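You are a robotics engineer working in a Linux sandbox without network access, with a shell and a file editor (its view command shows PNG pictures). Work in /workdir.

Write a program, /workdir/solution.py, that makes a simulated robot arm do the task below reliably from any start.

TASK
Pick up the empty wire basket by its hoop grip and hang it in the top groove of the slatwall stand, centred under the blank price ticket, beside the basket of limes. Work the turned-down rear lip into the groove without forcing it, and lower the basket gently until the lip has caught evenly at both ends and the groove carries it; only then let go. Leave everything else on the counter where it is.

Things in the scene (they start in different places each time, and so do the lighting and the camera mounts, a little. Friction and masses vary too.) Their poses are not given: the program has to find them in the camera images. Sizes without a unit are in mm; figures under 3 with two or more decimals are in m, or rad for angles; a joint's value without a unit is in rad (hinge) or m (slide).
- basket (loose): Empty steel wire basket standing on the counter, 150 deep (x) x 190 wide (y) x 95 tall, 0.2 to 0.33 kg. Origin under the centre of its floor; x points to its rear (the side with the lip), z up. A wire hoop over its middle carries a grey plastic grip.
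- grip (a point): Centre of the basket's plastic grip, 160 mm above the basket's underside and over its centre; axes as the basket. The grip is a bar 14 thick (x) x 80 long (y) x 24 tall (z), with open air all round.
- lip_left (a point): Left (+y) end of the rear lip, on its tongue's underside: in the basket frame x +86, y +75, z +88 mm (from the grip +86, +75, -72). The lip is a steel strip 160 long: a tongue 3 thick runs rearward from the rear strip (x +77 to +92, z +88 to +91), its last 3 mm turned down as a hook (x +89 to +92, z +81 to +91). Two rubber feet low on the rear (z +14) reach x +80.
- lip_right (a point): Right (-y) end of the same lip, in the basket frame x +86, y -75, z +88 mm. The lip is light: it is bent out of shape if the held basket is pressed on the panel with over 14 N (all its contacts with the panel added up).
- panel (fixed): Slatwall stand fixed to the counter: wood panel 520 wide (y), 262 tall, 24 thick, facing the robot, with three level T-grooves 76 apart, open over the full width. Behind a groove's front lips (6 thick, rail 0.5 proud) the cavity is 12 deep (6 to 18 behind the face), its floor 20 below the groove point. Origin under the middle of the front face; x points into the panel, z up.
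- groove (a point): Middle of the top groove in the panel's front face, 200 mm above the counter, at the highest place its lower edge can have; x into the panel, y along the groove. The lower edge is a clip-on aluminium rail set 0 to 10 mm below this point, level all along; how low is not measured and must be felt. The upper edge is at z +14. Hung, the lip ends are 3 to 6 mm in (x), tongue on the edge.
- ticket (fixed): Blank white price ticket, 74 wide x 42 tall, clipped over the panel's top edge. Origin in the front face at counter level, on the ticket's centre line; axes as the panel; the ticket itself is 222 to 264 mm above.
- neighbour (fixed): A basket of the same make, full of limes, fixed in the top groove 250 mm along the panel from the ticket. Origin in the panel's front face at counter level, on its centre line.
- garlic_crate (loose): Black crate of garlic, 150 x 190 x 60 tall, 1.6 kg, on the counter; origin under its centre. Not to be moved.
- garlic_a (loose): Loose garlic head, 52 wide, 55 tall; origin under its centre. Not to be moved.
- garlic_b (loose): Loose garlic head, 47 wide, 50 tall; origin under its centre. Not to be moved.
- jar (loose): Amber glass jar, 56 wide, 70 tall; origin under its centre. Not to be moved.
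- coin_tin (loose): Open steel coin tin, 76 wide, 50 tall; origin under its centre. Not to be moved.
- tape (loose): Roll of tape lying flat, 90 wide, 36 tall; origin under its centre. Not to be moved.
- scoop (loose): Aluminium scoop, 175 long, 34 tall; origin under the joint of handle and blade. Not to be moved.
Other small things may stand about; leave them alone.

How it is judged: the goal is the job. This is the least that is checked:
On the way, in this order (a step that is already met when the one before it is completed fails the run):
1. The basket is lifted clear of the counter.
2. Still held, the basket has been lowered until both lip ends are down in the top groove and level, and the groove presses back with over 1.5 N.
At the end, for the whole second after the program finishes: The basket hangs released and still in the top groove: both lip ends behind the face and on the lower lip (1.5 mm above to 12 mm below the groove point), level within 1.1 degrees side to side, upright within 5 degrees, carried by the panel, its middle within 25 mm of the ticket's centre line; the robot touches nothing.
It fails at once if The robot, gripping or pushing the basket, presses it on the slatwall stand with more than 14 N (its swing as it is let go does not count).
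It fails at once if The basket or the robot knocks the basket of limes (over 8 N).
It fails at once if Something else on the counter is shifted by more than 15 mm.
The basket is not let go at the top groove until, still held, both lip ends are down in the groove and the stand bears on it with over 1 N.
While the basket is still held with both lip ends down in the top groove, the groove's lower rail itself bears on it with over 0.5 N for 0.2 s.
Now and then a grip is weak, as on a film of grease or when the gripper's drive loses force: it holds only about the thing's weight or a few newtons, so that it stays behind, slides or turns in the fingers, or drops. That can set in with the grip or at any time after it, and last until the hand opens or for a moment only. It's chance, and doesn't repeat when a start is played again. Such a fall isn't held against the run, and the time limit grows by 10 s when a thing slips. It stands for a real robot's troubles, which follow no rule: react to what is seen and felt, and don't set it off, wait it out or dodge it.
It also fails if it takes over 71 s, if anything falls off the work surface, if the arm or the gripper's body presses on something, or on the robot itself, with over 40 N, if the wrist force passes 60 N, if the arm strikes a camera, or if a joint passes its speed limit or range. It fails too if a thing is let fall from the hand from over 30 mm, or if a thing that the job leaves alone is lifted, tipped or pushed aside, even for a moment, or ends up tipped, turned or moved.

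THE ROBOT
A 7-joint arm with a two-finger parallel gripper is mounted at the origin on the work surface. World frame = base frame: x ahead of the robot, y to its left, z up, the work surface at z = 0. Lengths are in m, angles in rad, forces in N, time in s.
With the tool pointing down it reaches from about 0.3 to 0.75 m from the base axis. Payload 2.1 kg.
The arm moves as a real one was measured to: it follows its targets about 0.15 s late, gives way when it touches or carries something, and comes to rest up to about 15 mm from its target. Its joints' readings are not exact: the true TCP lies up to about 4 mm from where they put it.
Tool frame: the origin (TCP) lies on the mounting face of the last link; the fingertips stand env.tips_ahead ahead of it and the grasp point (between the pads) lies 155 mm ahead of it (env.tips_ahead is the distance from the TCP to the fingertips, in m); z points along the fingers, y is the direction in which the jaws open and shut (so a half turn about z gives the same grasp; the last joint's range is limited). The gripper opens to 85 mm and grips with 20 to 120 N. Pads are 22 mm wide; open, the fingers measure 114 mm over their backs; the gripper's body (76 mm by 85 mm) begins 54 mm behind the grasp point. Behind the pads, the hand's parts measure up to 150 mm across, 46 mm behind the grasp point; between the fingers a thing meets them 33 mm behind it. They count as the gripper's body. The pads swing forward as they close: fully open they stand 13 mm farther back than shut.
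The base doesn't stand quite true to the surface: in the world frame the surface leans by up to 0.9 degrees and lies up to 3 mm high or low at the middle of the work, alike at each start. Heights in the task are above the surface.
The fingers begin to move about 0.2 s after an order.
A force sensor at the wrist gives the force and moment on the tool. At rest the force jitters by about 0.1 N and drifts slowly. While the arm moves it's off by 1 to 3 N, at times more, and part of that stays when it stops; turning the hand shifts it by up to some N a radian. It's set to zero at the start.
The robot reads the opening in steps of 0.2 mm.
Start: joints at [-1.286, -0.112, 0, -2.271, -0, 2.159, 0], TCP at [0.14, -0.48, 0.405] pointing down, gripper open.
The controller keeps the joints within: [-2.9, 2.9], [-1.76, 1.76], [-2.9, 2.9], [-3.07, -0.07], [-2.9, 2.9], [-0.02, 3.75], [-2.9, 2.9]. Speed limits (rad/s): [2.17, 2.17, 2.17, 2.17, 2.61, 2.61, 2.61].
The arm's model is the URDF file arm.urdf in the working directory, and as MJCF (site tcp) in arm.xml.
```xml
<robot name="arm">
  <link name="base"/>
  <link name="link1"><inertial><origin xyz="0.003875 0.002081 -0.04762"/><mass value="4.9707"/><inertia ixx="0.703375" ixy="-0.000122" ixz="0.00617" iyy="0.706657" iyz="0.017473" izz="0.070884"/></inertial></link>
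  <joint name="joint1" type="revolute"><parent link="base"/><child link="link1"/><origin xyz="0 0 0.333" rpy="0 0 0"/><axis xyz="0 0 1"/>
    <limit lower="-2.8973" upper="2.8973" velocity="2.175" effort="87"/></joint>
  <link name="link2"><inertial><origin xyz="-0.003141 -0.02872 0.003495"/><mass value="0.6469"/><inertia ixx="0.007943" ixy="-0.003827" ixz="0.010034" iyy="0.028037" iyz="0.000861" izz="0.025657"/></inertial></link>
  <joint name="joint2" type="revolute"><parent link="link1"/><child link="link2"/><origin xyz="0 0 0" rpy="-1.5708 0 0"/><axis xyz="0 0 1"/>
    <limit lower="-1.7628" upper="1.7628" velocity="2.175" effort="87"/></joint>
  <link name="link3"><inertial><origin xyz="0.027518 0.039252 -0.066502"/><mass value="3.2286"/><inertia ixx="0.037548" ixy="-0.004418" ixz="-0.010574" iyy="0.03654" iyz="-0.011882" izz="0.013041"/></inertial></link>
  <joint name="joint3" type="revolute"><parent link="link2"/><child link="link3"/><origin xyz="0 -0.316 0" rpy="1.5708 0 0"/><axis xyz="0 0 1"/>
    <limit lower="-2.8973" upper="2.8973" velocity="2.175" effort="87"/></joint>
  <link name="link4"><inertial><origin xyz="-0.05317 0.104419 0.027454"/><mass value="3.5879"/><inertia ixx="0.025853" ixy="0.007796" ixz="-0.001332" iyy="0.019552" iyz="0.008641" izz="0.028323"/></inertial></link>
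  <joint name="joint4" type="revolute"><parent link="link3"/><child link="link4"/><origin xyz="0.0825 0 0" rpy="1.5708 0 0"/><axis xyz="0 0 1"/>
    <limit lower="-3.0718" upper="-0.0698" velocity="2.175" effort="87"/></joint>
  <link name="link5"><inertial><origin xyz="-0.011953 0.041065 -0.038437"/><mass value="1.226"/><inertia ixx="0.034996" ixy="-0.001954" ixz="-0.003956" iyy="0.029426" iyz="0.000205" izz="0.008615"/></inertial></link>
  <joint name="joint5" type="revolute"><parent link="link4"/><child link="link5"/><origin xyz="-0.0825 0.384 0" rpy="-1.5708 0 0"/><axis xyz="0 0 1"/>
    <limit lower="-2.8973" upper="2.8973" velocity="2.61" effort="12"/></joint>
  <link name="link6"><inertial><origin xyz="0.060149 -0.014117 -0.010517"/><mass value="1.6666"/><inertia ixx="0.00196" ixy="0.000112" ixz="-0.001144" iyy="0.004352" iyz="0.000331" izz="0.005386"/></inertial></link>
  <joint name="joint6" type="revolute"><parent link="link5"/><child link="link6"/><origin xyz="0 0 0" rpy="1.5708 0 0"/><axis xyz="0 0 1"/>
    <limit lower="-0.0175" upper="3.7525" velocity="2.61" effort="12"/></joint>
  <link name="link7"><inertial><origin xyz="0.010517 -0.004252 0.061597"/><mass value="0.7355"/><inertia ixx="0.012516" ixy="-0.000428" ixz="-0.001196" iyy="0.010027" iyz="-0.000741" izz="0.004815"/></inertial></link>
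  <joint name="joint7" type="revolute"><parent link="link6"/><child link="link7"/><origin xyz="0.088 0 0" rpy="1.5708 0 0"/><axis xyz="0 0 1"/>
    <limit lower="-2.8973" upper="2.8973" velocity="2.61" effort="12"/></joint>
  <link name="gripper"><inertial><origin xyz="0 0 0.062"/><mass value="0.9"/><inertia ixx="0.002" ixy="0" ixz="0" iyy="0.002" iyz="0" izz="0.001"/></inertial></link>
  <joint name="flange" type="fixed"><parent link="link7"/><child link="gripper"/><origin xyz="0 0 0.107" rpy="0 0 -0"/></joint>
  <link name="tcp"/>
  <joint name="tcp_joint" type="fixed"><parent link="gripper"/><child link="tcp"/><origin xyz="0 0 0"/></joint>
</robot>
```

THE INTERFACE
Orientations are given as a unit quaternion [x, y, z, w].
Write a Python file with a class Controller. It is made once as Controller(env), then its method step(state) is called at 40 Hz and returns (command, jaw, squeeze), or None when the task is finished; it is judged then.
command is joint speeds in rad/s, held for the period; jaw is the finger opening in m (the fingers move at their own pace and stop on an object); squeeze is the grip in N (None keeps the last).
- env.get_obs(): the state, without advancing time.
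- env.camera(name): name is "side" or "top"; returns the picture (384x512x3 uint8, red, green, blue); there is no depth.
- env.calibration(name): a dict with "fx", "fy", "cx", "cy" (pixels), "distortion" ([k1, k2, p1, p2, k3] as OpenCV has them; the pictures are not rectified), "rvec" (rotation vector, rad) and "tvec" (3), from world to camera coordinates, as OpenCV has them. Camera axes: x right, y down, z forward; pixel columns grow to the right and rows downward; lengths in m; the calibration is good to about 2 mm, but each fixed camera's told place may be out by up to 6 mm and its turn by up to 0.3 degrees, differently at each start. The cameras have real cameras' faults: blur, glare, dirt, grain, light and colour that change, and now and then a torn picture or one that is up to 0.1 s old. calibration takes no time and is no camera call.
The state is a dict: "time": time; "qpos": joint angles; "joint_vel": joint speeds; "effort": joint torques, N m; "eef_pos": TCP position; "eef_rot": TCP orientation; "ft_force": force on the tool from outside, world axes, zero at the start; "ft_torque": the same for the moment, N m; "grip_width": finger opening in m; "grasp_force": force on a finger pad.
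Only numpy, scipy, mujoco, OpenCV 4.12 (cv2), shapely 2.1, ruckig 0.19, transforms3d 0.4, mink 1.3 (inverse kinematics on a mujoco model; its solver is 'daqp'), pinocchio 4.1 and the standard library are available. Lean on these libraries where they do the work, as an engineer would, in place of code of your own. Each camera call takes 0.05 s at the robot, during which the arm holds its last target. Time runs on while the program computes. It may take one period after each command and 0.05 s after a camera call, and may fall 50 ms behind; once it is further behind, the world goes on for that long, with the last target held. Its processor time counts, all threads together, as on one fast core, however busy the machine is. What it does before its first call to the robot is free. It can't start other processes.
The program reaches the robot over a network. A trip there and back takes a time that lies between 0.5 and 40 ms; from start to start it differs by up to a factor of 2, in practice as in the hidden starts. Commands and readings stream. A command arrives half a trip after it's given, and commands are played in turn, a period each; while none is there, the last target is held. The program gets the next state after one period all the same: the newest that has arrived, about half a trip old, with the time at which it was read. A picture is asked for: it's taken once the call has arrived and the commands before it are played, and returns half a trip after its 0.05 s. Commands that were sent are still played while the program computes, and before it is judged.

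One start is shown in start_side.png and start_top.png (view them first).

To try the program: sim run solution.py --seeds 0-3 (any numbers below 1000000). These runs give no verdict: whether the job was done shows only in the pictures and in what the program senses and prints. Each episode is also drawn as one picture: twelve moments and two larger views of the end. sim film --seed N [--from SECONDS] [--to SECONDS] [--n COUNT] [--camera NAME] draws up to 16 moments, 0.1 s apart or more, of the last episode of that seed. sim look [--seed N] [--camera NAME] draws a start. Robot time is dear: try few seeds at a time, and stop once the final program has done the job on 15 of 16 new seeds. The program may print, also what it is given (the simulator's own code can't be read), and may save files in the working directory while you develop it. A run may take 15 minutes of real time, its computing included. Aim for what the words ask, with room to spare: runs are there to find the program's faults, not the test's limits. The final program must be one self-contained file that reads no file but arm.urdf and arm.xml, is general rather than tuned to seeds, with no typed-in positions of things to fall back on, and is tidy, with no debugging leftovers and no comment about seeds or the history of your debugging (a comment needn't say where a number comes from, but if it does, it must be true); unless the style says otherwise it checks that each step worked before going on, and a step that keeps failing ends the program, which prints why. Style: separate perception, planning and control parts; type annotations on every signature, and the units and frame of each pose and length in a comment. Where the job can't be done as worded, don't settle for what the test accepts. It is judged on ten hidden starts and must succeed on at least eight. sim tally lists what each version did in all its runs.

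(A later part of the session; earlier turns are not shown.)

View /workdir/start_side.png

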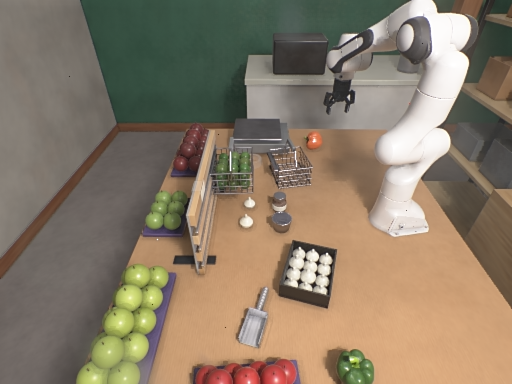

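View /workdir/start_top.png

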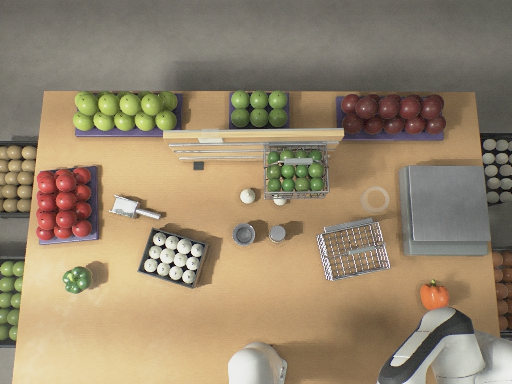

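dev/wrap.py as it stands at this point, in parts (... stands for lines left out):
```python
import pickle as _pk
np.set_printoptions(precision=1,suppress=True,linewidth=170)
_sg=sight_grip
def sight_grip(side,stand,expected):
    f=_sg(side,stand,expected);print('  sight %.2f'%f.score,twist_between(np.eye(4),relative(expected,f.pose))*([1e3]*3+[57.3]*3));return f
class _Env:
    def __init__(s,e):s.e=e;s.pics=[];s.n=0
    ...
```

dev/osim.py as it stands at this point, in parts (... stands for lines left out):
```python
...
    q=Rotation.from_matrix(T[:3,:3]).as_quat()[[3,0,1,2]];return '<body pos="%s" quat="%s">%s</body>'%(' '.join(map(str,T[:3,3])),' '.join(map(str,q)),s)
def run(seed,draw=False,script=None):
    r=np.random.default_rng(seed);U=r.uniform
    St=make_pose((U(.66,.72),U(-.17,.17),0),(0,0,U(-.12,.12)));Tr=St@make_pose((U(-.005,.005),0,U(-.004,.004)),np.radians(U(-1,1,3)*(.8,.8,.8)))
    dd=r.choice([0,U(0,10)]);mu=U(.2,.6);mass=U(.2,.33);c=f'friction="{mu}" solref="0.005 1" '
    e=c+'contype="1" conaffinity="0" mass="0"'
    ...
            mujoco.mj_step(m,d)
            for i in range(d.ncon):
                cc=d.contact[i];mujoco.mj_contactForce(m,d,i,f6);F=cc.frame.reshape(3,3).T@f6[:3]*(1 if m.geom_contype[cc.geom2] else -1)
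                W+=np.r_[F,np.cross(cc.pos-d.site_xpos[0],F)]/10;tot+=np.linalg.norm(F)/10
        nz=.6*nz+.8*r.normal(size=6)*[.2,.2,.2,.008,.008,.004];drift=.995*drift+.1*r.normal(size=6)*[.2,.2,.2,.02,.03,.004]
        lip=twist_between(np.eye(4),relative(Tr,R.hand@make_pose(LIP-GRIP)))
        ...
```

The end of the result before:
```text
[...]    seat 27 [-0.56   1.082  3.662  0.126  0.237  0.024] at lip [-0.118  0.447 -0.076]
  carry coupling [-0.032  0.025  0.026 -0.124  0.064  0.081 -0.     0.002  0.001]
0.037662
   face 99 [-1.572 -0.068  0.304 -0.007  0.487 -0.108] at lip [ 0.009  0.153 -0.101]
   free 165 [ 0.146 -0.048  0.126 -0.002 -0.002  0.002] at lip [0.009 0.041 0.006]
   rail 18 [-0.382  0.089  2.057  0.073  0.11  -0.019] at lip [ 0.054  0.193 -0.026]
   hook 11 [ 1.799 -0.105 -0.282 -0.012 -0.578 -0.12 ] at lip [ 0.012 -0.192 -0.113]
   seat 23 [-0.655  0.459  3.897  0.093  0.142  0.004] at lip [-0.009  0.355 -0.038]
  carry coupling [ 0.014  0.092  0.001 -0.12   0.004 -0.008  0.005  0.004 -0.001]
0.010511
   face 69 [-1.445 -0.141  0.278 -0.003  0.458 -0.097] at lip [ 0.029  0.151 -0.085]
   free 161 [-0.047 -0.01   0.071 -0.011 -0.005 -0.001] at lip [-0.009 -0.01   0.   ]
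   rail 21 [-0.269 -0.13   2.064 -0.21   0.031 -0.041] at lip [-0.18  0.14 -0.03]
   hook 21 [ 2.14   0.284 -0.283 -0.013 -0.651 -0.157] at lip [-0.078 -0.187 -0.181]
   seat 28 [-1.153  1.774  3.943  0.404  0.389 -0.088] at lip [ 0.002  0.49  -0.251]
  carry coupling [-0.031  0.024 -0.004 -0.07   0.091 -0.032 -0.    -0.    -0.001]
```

```bash
cd /workdir; cat > dev/lev2.py <<'E'
import sys,pickle;sys.path[:0]=['.','dev']
from solution import *
from scipy.signal import savgol_filter as sg
np.set_printoptions(precision=3,suppress=True,linewidth=170)
for f in sys.argv[1:]:
    D=pickle.load(open(f'data/run_{f}.pkl','rb'));L=D['log'];g=lambda n:np.array([l[n] for l in L]);tag=g('tag')
    a=sg(g('eef_pos'),9,3,deriv=2,delta=.025,axis=0);W=sg(np.c_[g('ft_force'),g('ft_torque')],9,3,axis=0);yaw=g('H')[:,1,0]
    for n,s in(('empty',(tag=='grasp')|(tag=='recover')),('carry',tag=='carry')):
        s[:8]=0;w=np.linalg.lstsq(np.c_[a[s],yaw[s],np.ones(s.sum())],W[s])[0]
        print(f,n,'Fx/ax %.2f Fy/ay %.2f My/ax %.3f Mx/ay %.3f'%(w[0,0],w[1,1],w[0,4],w[1,3]),a[s].std(0))
for f in('002623','037662'):
    L,P,S,B=pickle.load(open(f'data/log_0.{f}.pkl','rb'));g=lambda n:np.array([l[n] for l in L]);R=S[:3,:3];W=np.c_[g('ft_force')@R,g('ft_torque')@R];t=g('time')
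    print(W[g('tag')=='w3'][15:].mean(0)-W[(t>19.5)&(t<20.6)].mean(0))
E
python3 dev/lev2.py 0.002623 0.037662 0.010511
```

```text
0.002623 empty Fx/ax -1.90 Fy/ay -1.84 My/ax 0.212 Mx/ay -0.206 [0.168 0.603 0.205]
0.002623 carry Fx/ax -1.99 Fy/ay -6.48 My/ax 0.507 Mx/ay -0.321 [0.27  0.186 0.012]
0.037662 empty Fx/ax -1.71 Fy/ay -3.62 My/ax 0.153 Mx/ay -0.236 [0.279 0.251 0.174]
0.037662 carry Fx/ax -1.55 Fy/ay -1.57 My/ax 0.384 Mx/ay -0.265 [0.215 0.254 0.013]
0.010511 empty Fx/ax -1.90 Fy/ay -1.76 My/ax 0.237 Mx/ay -0.205 [0.19  0.522 0.158]
0.010511 carry Fx/ax -4.82 Fy/ay 5.86 My/ax 0.465 Mx/ay -0.304 [0.261 0.206 0.015]
[-3.89   0.664  0.54   0.133  1.213 -0.103]
[-3.771  0.237  0.675  0.051  1.196 -0.146]
```

```bash
cd /workdir; python3 - <<'E'
s=open('solution.py').read()
def rep(a,b):
    global s
    assert s.count(a)==1,(s.count(a),a)
    s=s.replace(a,b)
def between(a,b,new):
    global s
    i=s.index(a);j=s.index(b,i);s=s[:i]+new+s[j:]

# ---------------- perception
rep("from dataclasses import","from copy import copy\nfrom dataclasses import")
rep("from shapely import MultiPoint, box","from shapely import Geometry, MultiPoint, box")
rep("HUNG_ORIGIN = np.array([-0.081, 0.0, 0.107])  # of a hung basket, with the rail at mid height\n",
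"""LIMES_ORIGIN = np.array([-0.081, 0.0, 0.107])  # before the shift along the panel
HUNG_LIP = np.array([0.009, 0.0, 0.198])  # of a hung basket, with the top rail at mid height
HUNG_PITCH = np.radians(-2.3)  # rad: hook against the rail and feet on the panel
""")
rep("+ HUNG_ORIGIN + (0,","+ LIMES_ORIGIN + (0,")
rep('''# ============================================================================= perception
''','''def coordinates(frame: Array, pose: Array) -> Array:
    """Position (m) and rotation vector (rad) of a world pose in another frame."""
    return twist_between(np.eye(4), relative(frame, pose))


def basket_at(stand: Array, lip: Sequence[float], pitch: float, yaw: float = 0.0) -> Array:
    """World pose of a basket from its lip position (m) and turn (rad) in the stand frame."""
    return stand @ make_pose(lip, (0, pitch, yaw)) @ make_pose(-LIP)


# ============================================================================= perception
''')
rep('''    def project(self''','''    def aligned(self, seen: Array, actual: Array) -> View:
        """This view, recalibrated so that a thing seen at one world pose lies at the other."""
        view = copy(self)
        view.world_to_camera = self.world_to_camera @ seen @ np.linalg.inv(actual)
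        return view

    def project(self''')
between("def sweep(","def refine(",'''def sweep(view: View, model: Array, attitudes: Sequence[Array], area: Array,
          count: int) -> list[Array]:
    """The best world poses of a model, at most one for each of the given attitudes.

    Each attitude is a pose over the world's origin; it is slid over `area`, given by its
    lowest and highest corner (m, world x and y).
    """
    cell, layer_spacing = 0.004, 0.015  # m
    xs, ys = (np.arange(low, high, cell) for low, high in area.T)
    clouds = np.array([transform(attitude, model) for attitude in attitudes])
    cells = np.round(clouds / (cell, cell, layer_spacing)).astype(int)
    margin = np.abs(cells[..., :2]).max()
    grid = np.stack(np.meshgrid(xs[0] + cell * np.arange(-margin, len(xs) + margin),
                                ys[0] + cell * np.arange(-margin, len(ys) + margin),
                                [0.0], indexing="ij"), axis=-1)[:, :, 0]
    layers = {k: view.sample(view.coarse, grid + (0, 0, k * layer_spacing))
              for k in np.unique(cells[..., Z])}
    peaks = []
    for attitude, offsets in zip(attitudes, cells + (margin, margin, 0)):
        votes = np.zeros((len(xs), len(ys)), np.float32)
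        for i, j, k in offsets.tolist():
            votes += layers[k][i:i + len(xs), j:j + len(ys)]
        i, j = np.unravel_index(votes.argmax(), votes.shape)
        peaks.append(Fit(shifted(attitude, (xs[i], ys[j], 0)), votes[i, j] / len(model)))
    return [fit.pose for fit in sorted(peaks, key=lambda fit: -fit.score)[:count]]


def upright(yaws: Array) -> list[Array]:
    """Poses at the world's origin, one for each yaw (rad)."""
    return [make_pose(turn=(0, 0, yaw)) for yaw in yaws]


''')
rep("ON_COUNTER = {","REACH = np.array([[0.15, -0.60], [0.85, 0.60]])  # m, world x and y: corners of the area searched\nON_COUNTER = {")
rep("""    seen_from_side: Array  # world, including the side camera's calibration error
""","""    seen: dict[str, Array]  # world, by camera, including that camera's calibration error
""")
rep("    yaws = np.radians(np.arange(-30, 30, 1.5))\n","    attitudes = upright(np.radians(np.arange(-30, 30, 1.5)))\n")
rep("s), yaws, 3)])","s), attitudes, REACH, 3)])")
rep("from_side.pose, limes_side)",'{"top": fit.pose, "side": from_side.pose}, limes_side)')
rep("    starts = sweep(top, basket_model(COARSE_PITCH), np.radians(np.arange(0, 360, 4)), 8)\n","    starts = sweep(top, BASKET_OUTLINE, upright(np.radians(np.arange(0, 360, 4))), REACH, 8)\n")
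rep("BASKET_MODEL = basket_model(FINE_PITCH)\n","BASKET_MODEL, BASKET_OUTLINE = basket_model(FINE_PITCH), basket_model(COARSE_PITCH)\n")
between("def sight_grip(","# ====",'''def find_fallen_basket(top: View, side: View, stand: Stand, last: Array) -> Fit:
    """The basket near its last known world pose: leaning on something, or caught in a groove.

    Both views must be aligned to the stand.
    """
    heading = np.arctan2(last[Y, X], last[X, X])
    tilts = np.radians(np.arange(-30, 31, 10))
    turns = [yaw @ make_pose(turn=(roll, pitch, 0))
             for yaw in upright(heading + np.radians(np.arange(-30, 31, 6)))
             for roll, pitch in product(tilts, tilts)]
    resting = [shifted(turn, (0, 0, -transform(turn, BASKET_OUTLINE)[:, Z].min())) for turn in turns]
    starts = sweep(top, BASKET_OUTLINE, resting, last[:2, 3] + [[-0.13], [0.13]], 120)
    starts.sort(key=lambda pose: -match([top, side], BASKET_MODEL, pose))
    fits = [refine([top, side], BASKET_MODEL[::2], pose, dict.fromkeys(range(6), 0.0))
            for pose in starts[:8]]
    for groove in range(2):
        hung = basket_at(stand.pose, HUNG_LIP - (0, 0, groove * GROOVE_SPACING), HUNG_PITCH)
        fits.append(refine([top, side], BASKET_MODEL[::2], hung, {X: 0.0, Y: 0.045, Z: 0.009}))
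    return best_of(fits)


def sight_grip(side: View, expected: Array) -> Fit:
    """World pose of the basket's grip, which may have sunk or rolled from the expected one."""
    return refine([side], BASKET_MODEL - GRIP, expected @ make_pose((0, 0, -0.009)),
                  {X: 0.012, Z: 0.018, ROLL: 0.12})


''')

# ---------------- planning
between("HOVER = ","def plan_lift",'''HOVER = 0.070  # m, hand above the grip before a grasp and after a release
CLEAR_HEIGHT = 0.34  # m, world: a hand this high passes over the stand and the limes
SEARCH_HEIGHT = GROOVE_TOP + 0.009  # m, stand frame: lip height at which the face is touched
SIGHTING_GAP = 0.030  # m, lip to face while the basket is checked by camera
STAND_OFF = 0.009  # m, lip to face before the touch
PASSING_X = -0.31  # m, stand frame: a basket centred here clears the limes at any yaw
CARRY_HEIGHT = SEARCH_HEIGHT - LIP[Z]  # m, basket's underside above the counter
ENTRY_PITCH = np.radians(2.5)  # rad: keeps the feet off the panel while the hook goes in
SEAT_PITCH = np.radians(0.7)  # rad: as near upright as the feet allow without wedging
MAX_GRASP_TILT = np.radians(42)  # rad
HAND_OUTLINE = np.array([(sx * x, sy * y, z) for sx in (-1, 1) for sy in (-1, 1) for x, y, z in
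                         [(0.045, 0.012, -0.018), (0.070, 0.020, 0.046), (0.045, 0.040, 0.060),
                          (0.045, 0.045, 0.110), (0.045, 0.045, 0.155)]])  # m, hand frame


def stand_footprint(stand: Stand) -> Geometry:
    """Outline (m, stand x and y) of the panel and the basket of limes."""
    limes_y = stand.limes_side * LIMES_SPACING
    return box(-0.160, limes_y - 0.098, 0, limes_y + 0.098).union(
        box(0, limes_y / 2 - 0.29, 0.024, limes_y / 2 + 0.29))


def shift_clear(basket: Array, stand: Stand, margin: float) -> Array:
    """The basket's world pose, drawn back until `margin` (m) clear of the panel and limes."""
    footprint = stand_footprint(stand)
    points = transform(relative(stand.pose, basket), BASKET_OUTLINE)[:, :2]
    outline = cv2.convexHull(points.astype(np.float32))[:, 0]
    for back in np.arange(0, 0.4, 0.004):
        if MultiPoint(outline - (back, 0)).convex_hull.distance(footprint) >= margin:
            return shifted(basket, -back * stand.pose[:3, X])
    raise StepFailed("the basket is behind the stand")


def plan_grasp(basket: Array, stand: Stand) -> list[Array]:
    """World poses of the hand that end on the grip of a basket (world pose)."""
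    grip = basket @ make_pose(GRIP)
    if grip[Z, Z] < np.cos(MAX_GRASP_TILT):
        raise StepFailed("the basket has tipped too far to be picked up")
    hand = transform(relative(stand.pose, grip), HAND_OUTLINE)
    low_parts = MultiPoint(hand[hand[:, Z] < LIMES_ORIGIN[Z] + GRIP[Z] + 0.02, :2]).convex_hull
    clearance = low_parts.distance(stand_footprint(stand))
    if clearance == 0:
        raise StepFailed("the stand leaves no room for the hand at the basket")
    hover = grip @ make_pose((0, 0, HOVER))
    overhead = [shifted(hover, (0, 0, CLEAR_HEIGHT - hover[Z, 3]))] if clearance < 0.08 else []
    return overhead + [hover, grip]


''')
rep("clearance < 0.08 else []","near_stand else []")
rep("    hover = grip @ make_pose((0, 0, HOVER))\n","    hover = grip @ make_pose((0, 0, HOVER))\n    near_stand = relative(stand.pose, hover)[X, 3] > PASSING_X + 0.04\n")
between("    lip = make_pose((-gap","def pinched","    return basket_at(stand.pose, (-gap, 0, SEARCH_HEIGHT + extra_height), ENTRY_PITCH)\n\n\n")
rep("""    twist = twist_between(np.eye(4), relative(hand, grip)) * (0, 1, 1, 1, 0, 0)
    return twisted(np.eye(4), twist) @ make_pose(-GRIP)""","""    return twisted(np.eye(4), coordinates(hand, grip) * (0, 1, 1, 1, 0, 0)) @ make_pose(-GRIP)""")
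rep("    # The arm's own gains, friction and delay, rounded from a fit to logged joint torques.","    # The arm's own gains, friction and delay, estimated from logged joint torques.")

# ---------------- control
between("class Robot:","class Controller:",'''class Robot:
    """The arm, gripper and sensors, with the motions that the job is made of."""

    OPEN = 0.060  # m
    SQUEEZE = 70.0  # N
    WEAK_TIME = 0.25  # s of low pad force after which the grip is not trusted
    BRAKE_TIME = 0.4  # s
    MOMENT_ORIGIN = np.array([0.0, 0.0, 0.258])  # m, hand frame, estimated from logged contacts

    def __init__(self, env: Any, arm: Arm, state: State) -> None:
        self.env, self.arm, self.state = env, arm, state
        self.servo = Servo(arm, state["qpos"])
        self.hand = arm.hand_pose(state["qpos"])  # world, measured
        self.goal = self.hand.copy()  # world, wanted hand pose
        self.jaw = self.OPEN  # m
        self.holding = False
        self.needs_firm_grip = False
        self.weak_for = 0.0  # s
        self.payload = 0.0  # N
        self.wrenches: deque[Array] = deque(maxlen=12)

    def sense(self, state: State) -> None:
        self.state = state
        self.hand = self.arm.hand_pose(state["qpos"])
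        self.wrenches.append(np.concatenate([state["ft_force"], state["ft_torque"]]))
        self.weak_for = 0.0 if self.pads_firm() else self.weak_for + PERIOD

    def command(self) -> tuple[Array, float, float]:
        """Joint speeds (rad/s), jaw opening (m) and squeeze (N) for this period."""
        speeds = self.servo.command(self.goal, self.state["qpos"], self.payload)
        return speeds, self.jaw, self.SQUEEZE

    def wrench(self, samples: int = 12) -> Array:
        """Mean of the newest wrist readings (N, N m about MOMENT_ORIGIN, world axes)."""
        return np.mean(list(self.wrenches)[-samples:], axis=0)

    def look(self, camera: str) -> View:
        return View(self.env.calibration(camera), [self.env.camera(camera) for _ in range(5)])

    def fingers_empty(self) -> bool:
        return self.state["grip_width"] < 0.6 * GRIP_THICKNESS

    def pads_firm(self) -> bool:
        return self.state["grasp_force"] > 0.6 * self.SQUEEZE

    def grip_fault(self) -> Optional[GripFailed]:
        if self.holding and self.fingers_empty():
            return GripFailed("the basket slipped out of the fingers")
        if self.needs_firm_grip and self.weak_for > self.WEAK_TIME:
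            return GripFailed("the grip went weak")
        return None

    def tick(self) -> Action:
        """Let one period pass, watching the grip."""
        yield
        if fault := self.grip_fault():
            raise fault

    def wait(self, duration: float) -> Action:
        for _ in range(round(duration / PERIOD)):
            yield from self.tick()

    def move(self, hand: Array, slowness: float = 1.0,
             stop: Optional[Callable[[], bool]] = None) -> Action:
        """Move the hand straight to a world pose; returns whether `stop` cut the move short.

        If the grip fails on the way, the hand brakes gently before that is raised.
        """
        start, twist = self.goal, twist_between(self.goal, hand)
        duration = slowness * travel_time(twist)
        share, pace, fault = 0.0, 1.0, None
        while share < 1 and pace > 0:
            share = min(1.0, share + pace * PERIOD / duration)
            self.goal = twisted(start, twist * share ** 3 * (10 - 15 * share + 6 * share ** 2))
            yield
            if fault := self.grip_fault() or fault:
                pace -= PERIOD / self.BRAKE_TIME
            elif stop and stop():
                self.goal = self.hand
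                return True
        if fault:
            raise fault
        return False

    def close(self) -> Action:
        """Close on the grip, again if the pads do not press firmly."""
        for _ in range(3):
            self.jaw = 0.0
            yield from self.wait(0.9)
            if abs(self.state["grip_width"] - GRIP_THICKNESS) < 0.005 and self.pads_firm():
                self.holding = self.needs_firm_grip = True
                return
            missed = self.fingers_empty()
            yield from self.open()
            if missed:
                break
        raise GripFailed("the fingers did not close firmly on the grip")

    def open(self) -> Action:
        self.jaw = self.OPEN
        self.holding = self.needs_firm_grip = False
        yield from self.wait(0.2)
        self.payload = 0.0  # only now do the pads part
        yield from self.wait(0.6)
        if self.state["grip_width"] < 2 * GRIP_THICKNESS:
            raise StepFailed("the fingers did not open")


class Hanger:
    """Works the held basket's lip into the groove by touch.

    Positions, speeds and loads are those of the lip frame, in the stand's axes.
    `zero` is the wrist reading (N, N m, world axes) with the basket held and touching nothing.
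    """

    CREEP = 0.005  # m/s
    YIELD = np.array([0.0012] * 3 + [0.08, 0.12, 0.14])  # m/s per N, rad/s per N m
    NOISE = np.array([0.3] * 3 + [0.07, 0.08, 0.03])  # N, N m: loads that are not yielded to
    MAX_SPEED = np.array([0.008] * 3 + [0.015, 0.04, 0.015])  # m/s, rad/s
    MAX_LOAD = 8.0  # N
    CONTACT = 1.2  # N, at which a touch is noticed
    LEAN = 2.2  # N, with which the hook slides on the face
    HEADROOM = 0.0015  # m, kept under the groove's upper edge
    ENTERED = 0.005  # m past the first touch: more than the ticket's thickness can explain
    PAST_RAIL = 0.012  # m past the first touch, for the hook to clear the rail

    def __init__(self, robot: Robot, stand: Array, basket_in_hand: Array, zero: Array) -> None:
        self.robot, self.zero = robot, zero
        self.stand = stand  # world
        self.lip_in_hand = basket_in_hand @ make_pose(LIP)

    def lip(self, hand: Optional[Array] = None) -> Array:
        """Position (m) and rotation vector (rad) of the lip: measured, or at a world hand pose."""
        return coordinates(self.stand, (self.robot.hand if hand is None else hand) @ self.lip_in_hand)

    def load(self, samples: int = 3) -> Array:
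        """Force (N) and moment (N m) of the stand on the basket."""
        force, moment = (self.robot.wrench(samples) - self.zero).reshape(2, 3)
        lever = self.robot.hand[:3, :3] @ (self.lip_in_hand[:3, 3] - Robot.MOMENT_ORIGIN)
        return (np.array([force, moment - np.cross(lever, force)]) @ self.stand[:3, :3]).ravel()

    def give(self, axis: int, wanted: float = 0.0) -> float:
        """Speed (m/s or rad/s) that brings the load on one axis to a value (N or N m)."""
        excess = self.load(4 if axis <= Z else 8)[axis] - wanted
        return self.YIELD[axis] * (excess - np.clip(excess, -self.NOISE[axis], self.NOISE[axis]))

    def slack(self, *axes: int) -> dict[int, float]:
        """Speeds (m/s or rad/s) that unload some axes."""
        return {axis: self.give(axis) for axis in axes}

    def drive(self, speeds: Callable[[], dict[int, float]], until: Callable[[], bool],
              timeout: float, complaint: str, dwell: float = 0.05) -> Action:
        """Move the lip at speeds per axis until a condition has held for `dwell` (s)."""
        held = 0
        for _ in range(round(timeout / PERIOD)):
            speed = np.zeros(6)
            for axis, value in speeds().items():
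                speed[axis] = np.clip(value, -self.MAX_SPEED[axis], self.MAX_SPEED[axis])
            twist = PERIOD * (speed.reshape(2, 3) @ self.stand[:3, :3].T).ravel()
            lip_goal = twisted(self.robot.goal @ self.lip_in_hand, twist)
            self.robot.goal = lip_goal @ np.linalg.inv(self.lip_in_hand)
            yield from self.robot.tick()
            force = self.load()[:3]
            if np.linalg.norm(force) > self.MAX_LOAD and speed[:3] @ force < 0:
                raise StepFailed("the basket jammed on the stand")
            held = held + 1 if until() else 0
            if held >= round(dwell / PERIOD):
                return
        raise StepFailed(complaint)

    def probe(self, axis: int, reach: float, complaint: str) -> Action:
        """Creep along an axis, by at most `reach` (m, signed), until something resists."""
        sign = np.sign(reach)
        yield from self.drive(lambda: self.slack(X, YAW) | {axis: sign * self.CREEP},
                              lambda: -sign * self.load()[axis] > self.CONTACT,
                              abs(reach) / self.CREEP, complaint)

    def back_off(self, axis: int, distance: float) -> Action:
        """Leave a contact by a small distance (m, signed) along an axis."""
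        start = self.lip()[axis]
        yield from self.drive(lambda: self.slack(YAW) | {axis: np.sign(distance) * self.CREEP},
                              lambda: (self.lip(self.robot.goal)[axis] - start) / distance >= 1,
                              3.0, "the lip is stuck", dwell=PERIOD)

    def insert(self) -> Action:
        """Touch the face above the groove, slide down it, and follow the hook in."""
        yield from self.probe(X, STAND_OFF + 0.022, "the panel's face was not felt")
        face = self.lip()[X]
        if face > self.PAST_RAIL - 0.002:  # the hook met the groove without touching the face
            return
        to_descend = self.HEADROOM  # m still to go once the face no longer presses back

        def slide() -> dict[int, float]:
            nonlocal to_descend
            load = self.load()
            to_descend = (self.HEADROOM if load[X] < -0.4 * self.LEAN
                          else to_descend - 0.8 * self.CREEP * PERIOD)
            sink = 0.8 * self.CREEP * np.clip((3.0 - load[Z]) / 1.5, -1, 1)
            return {X: self.give(X, -self.LEAN), Z: -sink if to_descend > 0 else self.give(Z),
                    YAW: self.give(YAW)}

        def enter() -> dict[int, float]:
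            push = self.CREEP * np.clip((3.0 + self.load()[X]) / 2.5, -1, 1)
            return self.slack(Z, ROLL, YAW) | {X: push}

        yield from self.drive(slide, lambda: self.lip()[X] > face + self.ENTERED, 9.0,
                              "the hook did not find the groove")
        yield from self.drive(enter, lambda: (self.load()[X] < -self.CONTACT
                                              and self.lip()[X] > face + self.PAST_RAIL),
                              5.0, "the hook did not pass the rail")

    def catch(self) -> Action:
        """Feel for the rail below, then make sure that the hook is behind it."""
        yield from self.back_off(X, -0.0012)
        yield from self.probe(Z, -0.028, "the rail was not felt")
        yield from self.back_off(Z, 0.0012)
        yield from self.probe(X, -0.012, "the hook did not catch behind the rail")
        yield from self.back_off(X, 0.0008)

    def seat(self, weight: float) -> Action:
        """Right the basket and lower it until the rail bears its weight (N) at both ends."""
        bearing = float(np.clip(weight + 0.5, 3.1, 3.7))  # N
        ends_felt: set[int] = set()  # signs of y of the lip ends that have borne load

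        def lower() -> dict[int, float]:
            load = self.load(8)
            if load[Z] > 0.6 * bearing:
                centre = load[ROLL] / load[Z]  # m, where along the lip the load acts
                ends_felt.update(s for s in (-1, 1) if s * centre > -0.3 * LIP_HALF_LENGTH)
            levelling = self.give(ROLL) * (0.25 if len(ends_felt) == 2 else 1.0)
            if len(ends_felt) == 1:
                levelling += 0.003 * sum(ends_felt)  # rad/s, towards the other end
            return self.slack(X, Y, PITCH, YAW) | {Z: self.give(Z, bearing), ROLL: levelling}

        yield from self.drive(lambda: self.slack(X, Z, YAW) | {PITCH: -0.035},
                              lambda: (self.lip(self.robot.goal)[PITCH] < SEAT_PITCH
                                       or self.load(6)[PITCH] > 2 * self.NOISE[PITCH]),
                              3.0, "the basket did not come upright", dwell=PERIOD)
        yield from self.drive(lower, lambda: len(ends_felt) == 2 and self.load(6)[Z] > bearing - 0.8,
                              9.0, "the lip did not settle evenly", dwell=0.6)

    def withdraw(self) -> Action:
        """Draw the lip clear of the panel, lifting it while a rail holds it back."""
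        def unhook() -> dict[int, float]:
            load = self.load()
            rise = self.CREEP * np.clip((2.5 + load[Z]) / 1.5, -1, 1)
            return self.slack(PITCH, YAW) | {
                X: -1.4 * self.CREEP * np.clip(1 - load[X] / self.LEAN, -1, 1),
                Z: rise if load[X] > 0.4 * self.LEAN else self.give(Z)}

        yield from self.drive(unhook, lambda: self.lip()[X] < -STAND_OFF, 10.0,
                              "the lip would not come out of the groove")


# ================================================================================ the job

class Job:
    """The steps of the job in order, each checked, and what to do when one fails."""

    ATTEMPTS = 4
    WEIGHT_RANGE = (1.0, 5.5)  # N, what the wrist may read for the lifted basket
    SLIP_SEEN = np.array([0.004, np.radians(1.0)])  # m of sink, rad of roll that the camera resolves
    SLIP_LIMIT = np.array([0.016, np.radians(8.0)])  # m, rad: beyond this the basket is regrasped
    OFF_CENTRE = 0.015  # m along the groove, beyond which a basket caught there is rehung
    BUMP = 7.0  # N, change of wrist force that stops a move

    def __init__(self, robot: Robot) -> None:
        self.robot = robot
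        self.parked = robot.hand.copy()  # world hand pose, out of the cameras' way
        self.stand: Optional[Stand] = None
        self.home: Optional[Array] = None  # world pose in which the basket first stood
        self.left_at: Optional[Array] = None  # world pose in which the hand last had the basket
        self.basket_in_hand = make_pose(-GRIP)
        self.weight = 2.6  # N, until it has been weighed
        self.felt_yaw = 0.0  # rad, stand frame: of the hand with the lip flat on the panel
        self.hanger: Optional[Hanger] = None  # set while the held lip may touch the stand

    def run(self) -> Action:
        for attempt in range(1, self.ATTEMPTS + 1):
            try:
                yield from self.attempt()
                print("Done: the basket hangs in the top groove.")
                return
            except StepFailed as failure:
                print(f"Attempt {attempt} failed at {self.robot.state['time']:.1f} s: {failure}.")
            try:
                yield from self.recover()
            except StepFailed as failure:
                print(f"Giving up: {failure}.")
                return
        print(f"Giving up after {self.ATTEMPTS} attempts.")

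    def attempt(self) -> Action:
        basket = self.locate()
        lip = transform(relative(self.stand.pose, basket), LIP)  # m, stand frame
        if lip[X] > HUNG_LIP[X] / 2 and lip[Z] > LIP[Z] + 0.015:
            yield from self.take_from_groove(basket, lip)
        else:
            yield from self.lift((yield from self.grasp(basket)))
        if not self.hanger:
            yield from self.carry(entry_pose(self.stand, SIGHTING_GAP))
            yield from self.hook_in()
        yield from self.hanger.seat(self.weight)
        seated = self.hanger.lip()
        yield from self.let_go()
        self.check_hung(seated)

    def held_basket(self) -> Array:
        """World pose of the basket in the fingers."""
        return self.robot.hand @ self.basket_in_hand

    def aligned(self, camera: str, view: View) -> View:
        """The view with its calibration error at the stand taken out."""
        return view.aligned(self.stand.seen[camera], self.stand.pose)

    def sight(self, basket: Array) -> Optional[Array]:
        """Offset (m, rad, basket axes) of the grip from that of a basket at a world pose."""
        expected = basket @ make_pose(GRIP)
        for _ in range(2):
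            seen = sight_grip(self.aligned("side", self.robot.look("side")), expected)
            if seen.score >= MIN_SCORE_CLUTTERED:
                return coordinates(expected, seen.pose)
        return None

    def guarded_move(self, hand: Array, slowness: float = 1.0) -> Action:
        """Move the hand to a world pose, failing if something is in the way."""
        before = self.robot.wrench()[:3]

        def bumped() -> bool:
            return bool(np.linalg.norm(self.robot.wrench(3)[:3] - before) > self.BUMP)

        if (yield from self.robot.move(hand, slowness, bumped)):
            raise StepFailed("something was in the way")

    def move_basket(self, basket: Array, slowness: float = 1.0) -> Action:
        """Move the held basket to a world pose."""
        yield from self.guarded_move(basket @ np.linalg.inv(self.basket_in_hand), slowness)

    def locate(self) -> Array:
        """World pose of the basket; the first look also finds the stand."""
        top, side = self.robot.look("top"), self.robot.look("side")
        self.stand = self.stand or find_stand(top, side)
        standing = find_standing_basket(top, side)
        if self.left_at is not None and standing.score < SCORE_SURE:
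            fallen = find_fallen_basket(self.aligned("top", top), self.aligned("side", side),
                                        self.stand, self.left_at)
            if fallen.score >= MIN_SCORE_FALLEN:
                return fallen.pose
        if standing.score < MIN_SCORE_CLEAR:
            raise StepFailed("the basket was not found in the pictures")
        if self.home is None:
            self.home = standing.pose
        return standing.pose

    def grasp(self, basket: Array) -> Action:
        """Take the basket (world pose) by its grip; returns the wrist reading of the empty hand."""
        *approach, grip = plan_grasp(basket, self.stand)
        for hand in approach:
            yield from self.robot.move(hand)
        yield from self.robot.wait(0.3)
        yield from self.guarded_move(grip, 1.4)
        yield from self.robot.wait(0.5)
        empty_hand = self.robot.wrench()
        yield from self.robot.close()
        self.basket_in_hand = pinched(self.robot.hand, grip)
        return empty_hand

    def lift(self, empty_hand: Array) -> Action:
        """Raise the basket and weigh it against the empty hand's reading (N, N m, world axes)."""
        self.robot.payload = self.weight
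        yield from self.raise_clear()
        yield from self.robot.wait(0.45)
        weight = empty_hand[Z] - self.robot.wrench()[Z]
        if not self.WEIGHT_RANGE[0] < weight < self.WEIGHT_RANGE[1]:
            raise GripFailed(f"the hand carries {weight:.1f} N, which is not the basket's weight")
        self.weight = self.robot.payload = weight

    def raise_clear(self) -> Action:
        for pose in plan_lift(self.held_basket(), self.stand):
            yield from self.move_basket(pose, 1.3)

    def carry(self, goal: Array) -> Action:
        """Take the raised basket to a world pose."""
        for pose in plan_carry(self.held_basket(), goal, self.stand):
            yield from self.move_basket(pose, 1.2)

    def take_from_groove(self, basket: Array, lip: Array) -> Action:
        """Grasp a basket (world pose) whose lip (m, stand frame) has dropped into a groove.

        If it already hangs in the right place it stays there, ready to be seated.
        """
        on_top_rail = lip[Z] > HUNG_LIP[Z] - GROOVE_SPACING / 2
        if on_top_rail:
            basket = basket_at(self.stand.pose, lip, 0.0, self.felt_yaw)
        empty_hand = yield from self.grasp(basket)
        self.touch_stand(empty_hand - self.weight * np.eye(6)[Z])
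        if not on_top_rail or abs(lip[Y]) > self.OFF_CENTRE:
            self.robot.payload = self.weight
            yield from self.leave_stand()
            yield from self.lift(empty_hand)

    def check_hold(self) -> None:
        """See the held basket beside the stand, and correct for slip and for the gap."""
        offset = self.sight(self.held_basket())
        if offset is None:
            raise GripFailed("the basket is not seen where the hand should hold it")
        slip = np.abs(offset[[Z, ROLL]])
        if np.any(slip > self.SLIP_LIMIT):
            raise GripFailed("the basket has slid in the fingers")
        if np.any(slip > self.SLIP_SEEN):
            grip = self.held_basket() @ make_pose(GRIP + (0, 0, offset[Z]), (offset[ROLL], 0, 0))
            self.basket_in_hand = pinched(self.robot.hand, grip)
        self.stand.pose = self.stand.pose @ make_pose((-offset[X], 0, 0))

    def touch_stand(self, zero: Array) -> None:
        """Begin working by touch from a wrist reading (N, N m, world axes) free of contact.

        From here the groove is the nearest support, so a weak grip no longer turns the arm back.
        """
        self.hanger = Hanger(self.robot, self.stand.pose, self.basket_in_hand, zero)
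        self.robot.needs_firm_grip = False

    def leave_stand(self) -> Action:
        yield from self.hanger.withdraw()
        self.hanger = None
        yield from self.robot.wait(0.3)

    def hook_in(self) -> Action:
        """Get the hook behind the top rail, with a second try from higher up."""
        for extra_height in (0.0, 0.006):  # m
            yield from self.robot.wait(0.5)
            self.check_hold()
            yield from self.move_basket(entry_pose(self.stand, STAND_OFF, extra_height), 1.8)
            yield from self.robot.wait(0.6)
            self.touch_stand(self.robot.wrench())
            try:
                yield from self.hanger.insert()
                self.felt_yaw = self.hanger.lip()[YAW]
                yield from self.hanger.catch()
                return
            except StepFailed as failure:
                if extra_height or isinstance(failure, GripFailed):
                    raise
                print(f"Trying the groove again: {failure}.")
            yield from self.leave_stand()
            yield from self.move_basket(entry_pose(self.stand, SIGHTING_GAP), 1.5)

    def let_go(self) -> Action:
        """Open the fingers and draw them off the grip."""
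        if self.robot.holding:
            self.left_at = self.held_basket()
        self.hanger = None
        yield from self.robot.open()
        yield from self.robot.move(self.robot.goal @ make_pose((0, 0, HOVER)), 1.3)
        yield from self.robot.wait(0.2)

    def check_hung(self, seated: Array) -> None:
        """See that the basket stayed where its lip (m, stand frame) was seated."""
        lip = (HUNG_LIP[X], seated[Y], seated[Z])
        offset = self.sight(basket_at(self.stand.pose, lip, HUNG_PITCH))
        if offset is None or np.linalg.norm(offset[:3]) > 0.015 or abs(offset[ROLL]) > 0.05:
            raise StepFailed("the basket is not seen hanging level")

    def set_down(self) -> Action:
        """Put the held basket back where it first stood."""
        if self.hanger:
            yield from self.leave_stand()
        if np.linalg.norm((self.held_basket() - self.home)[:2, 3]) > 0.02:
            yield from self.raise_clear()
            yield from self.carry(plan_lift(self.home, self.stand)[-1])
        if self.held_basket()[Z, 3] > 0.05:
            yield from self.move_basket(shifted(self.home, (0, 0, 0.04)), 1.3)
        yield from self.robot.wait(0.3)
        hanging = self.robot.wrench()[Z]
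        lowest = shifted(self.home, (0, 0, -0.006)) @ make_pose(GRIP)
        yield from self.robot.move(lowest, 3.0, lambda: self.robot.wrench(2)[Z] > hanging + 2.5)

    def recover(self) -> Action:
        """Free the hand and take it out of the cameras' way."""
        if np.allclose(self.robot.goal, self.parked):
            return
        self.robot.needs_firm_grip = False
        try:
            if self.robot.holding and not self.robot.fingers_empty():
                yield from self.set_down()
        except GripFailed as failure:
            print(f"While setting the basket down: {failure}.")
        yield from self.let_go()
        rise = CLEAR_HEIGHT - self.robot.goal[Z, 3]
        if rise > 0.01:
            yield from self.robot.move(shifted(self.robot.goal, (0, 0, rise)))
        yield from self.robot.move(self.parked)
        yield from self.robot.wait(0.2)


''')
rep("MIN_SCORE_CLEAR = 0.55","SCORE_SURE = 0.80  # of a basket that surely stands flat on the counter\nMIN_SCORE_FALLEN = 0.40  # of a basket in any attitude, over both cameras\nMIN_SCORE_CLEAR = 0.55")
rep("3.0 * np.sqrt(distance), 1.6","3.0 * np.sqrt(distance), 3.8 * distance, 1.6")
open('solution.py','w').write(s)

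s=open('dev/wrap.py').read()
s=s.replace("side,stand,expected","side,expected")
open('dev/wrap.py','w').write(s)
s=open('dev/osim.py').read()
rep("cc.pos-d.site_xpos[0]","cc.pos-d.site_xpos[0]+.107*d.site_xmat[0].reshape(3,3)[:,2]");rep("(.8,.8,.8)","(.8,.8,1.3)");rep("U(-.005,.005),0","U(-.002,.002),0")
open('dev/osim.py','w').write(s)
E
export OMP_NUM_THREADS=1; python3 dev/osim.py 1 24; python3 - <<'E'
import sys;sys.path[:0]=['.','dev']
import osim
for i in range(6):print(osim.run(i,False,('insert','catch','seat','withdraw')))
E
```

```text
1 ok t=20.2 peak=5.0 drop=0.0 x=10.4 dz=0.3 rot=[0.2  0.05 0.15] F=[-0.15  0.38  3.19]
0 ok t=19.8 peak=6.1 drop=5.4 x=11.0 dz=-0.4 rot=[0.01 4.69 0.05] F=[-0.4  -0.11  2.54]
1 ok t=20.2 peak=5.0 drop=0.0 x=10.4 dz=0.3 rot=[0.2  0.05 0.15] F=[-0.15  0.38  3.19]
2 ok t=17.1 peak=5.7 drop=0.0 x=11.1 dz=-0.2 rot=[ 0.08  2.97 -0.2 ] F=[-0.42 -0.17  2.59]
3 ok t=19.6 peak=5.9 drop=0.0 x=11.1 dz=0.1 rot=[-0.08  0.23 -0.05] F=[ 0.23 -0.48  3.25]
4 ok t=19.2 peak=6.8 drop=0.0 x=10.2 dz=0.1 rot=[-0.09  0.52 -0.05] F=[-0.11 -0.67  3.36]
5 ok t=19.0 peak=4.4 drop=0.0 x=10.3 dz=-0.1 rot=[0.   0.78 0.22] F=[-1.17 -0.41  3.52]
6 ok t=18.4 peak=4.5 drop=0.0 x=10.8 dz=0.1 rot=[-0.   -0.39  0.47] F=[0.19 0.1  3.82]
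7 ok t=19.9 peak=3.7 drop=0.0 x=11.7 dz=-0.2 rot=[ 0.    2.46 -0.14] F=[0.15 0.1  3.03]
8 ok t=18.9 peak=4.2 drop=1.1 x=10.5 dz=-0.0 rot=[-0.03  0.67  0.17] F=[-0.21 -0.4   3.01]
9 ok t=19.1 peak=5.0 drop=0.3 x=10.3 dz=0.9 rot=[-0.69  0.06 -0.23] F=[ 0.19 -0.69  3.  ]
10 ok t=19.6 peak=6.9 drop=4.3 x=10.2 dz=0.9 rot=[0.7  0.55 0.07] F=[-1.64  0.4   3.47]
11 ok t=20.8 peak=5.7 drop=9.5 x=10.7 dz=-0.1 rot=[0.02 1.31 0.17] F=[0.63 0.03 3.58]
12 ok t=19.2 peak=4.0 drop=0.0 x=10.1 dz=0.0 rot=[-0.05  0.24 -0.03] F=[-0.67  0.16  3.66]
13 ok t=19.3 peak=4.7 drop=0.0 x=10.8 dz=0.0 rot=[ 0.03  0.41 -0.32] F=[0.04 0.66 3.68]
14 ok t=20.4 peak=6.2 drop=4.7 x=10.0 dz=-0.1 rot=[0.01 1.26 0.22] F=[-1.46 -0.06  3.36]
15 ok t=20.3 peak=5.5 drop=0.0 x=10.7 dz=0.1 rot=[-0.06  0.25 -0.41] F=[-0.66  0.15  3.91]
16 ok t=19.4 peak=5.6 drop=0.0 x=11.3 dz=-0.1 rot=[-0.06  1.84 -0.  ] F=[-0.28 -0.25  3.36]
17 ok t=19.1 peak=4.7 drop=0.0 x=10.3 dz=-0.1 rot=[ 0.    0.73 -0.05] F=[ 0.27 -0.19  2.96]
18 ok t=17.6 peak=6.4 drop=0.0 x=10.5 dz=0.1 rot=[-0.01 -0.25 -0.17] F=[-1.15 -0.13  4.97]
19 ok t=18.5 peak=5.9 drop=0.0 x=10.2 dz=0.8 rot=[-0.72  2.07  0.15] F=[-0.97 -0.74  2.93]
20 ok t=19.4 peak=4.9 drop=6.9 x=11.3 dz=-0.5 rot=[-0.13  7.02 -0.21] F=[-0.35 -0.14  2.44]
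21 ok t=19.5 peak=5.0 drop=9.6 x=11.1 dz=-0.4 rot=[0.06 5.26 0.27] F=[-0.17  0.39  3.09]
22 ok t=20.1 peak=6.0 drop=0.0 x=10.8 dz=0.1 rot=[-0.01 -0.55  0.28] F=[-0.41 -0.06  3.94]
23 ok t=18.7 peak=5.9 drop=7.2 x=10.5 dz=0.6 rot=[-0.46  0.97 -0.11] F=[-0.09 -0.09  3.02]
0 ok t=24.6 peak=7.1 drop=5.4 x=-7.8 dz=7.8 rot=[ 0.12  5.21 -0.1 ] F=[0. 0. 0.]
1 ok t=25.8 peak=8.4 drop=0.0 x=-12.8 dz=8.2 rot=[0.22 0.13 0.44] F=[0. 0. 0.]
2 ok t=21.4 peak=5.7 drop=0.0 x=-5.6 dz=8.7 rot=[0.23 3.64 0.05] F=[0. 0. 0.]
3 ok t=24.6 peak=6.1 drop=0.0 x=-9.3 dz=7.6 rot=[-0.14 -1.21 -0.21] F=[0. 0. 0.]
4 ok t=24.8 peak=8.0 drop=0.0 x=-9.1 dz=7.5 rot=[-0.04  0.79  0.03] F=[0. 0. 0.]
5 ok t=23.8 peak=6.0 drop=0.0 x=-7.7 dz=8.4 rot=[ 0.05  1.09 -0.01] F=[0. 0. 0.]
```

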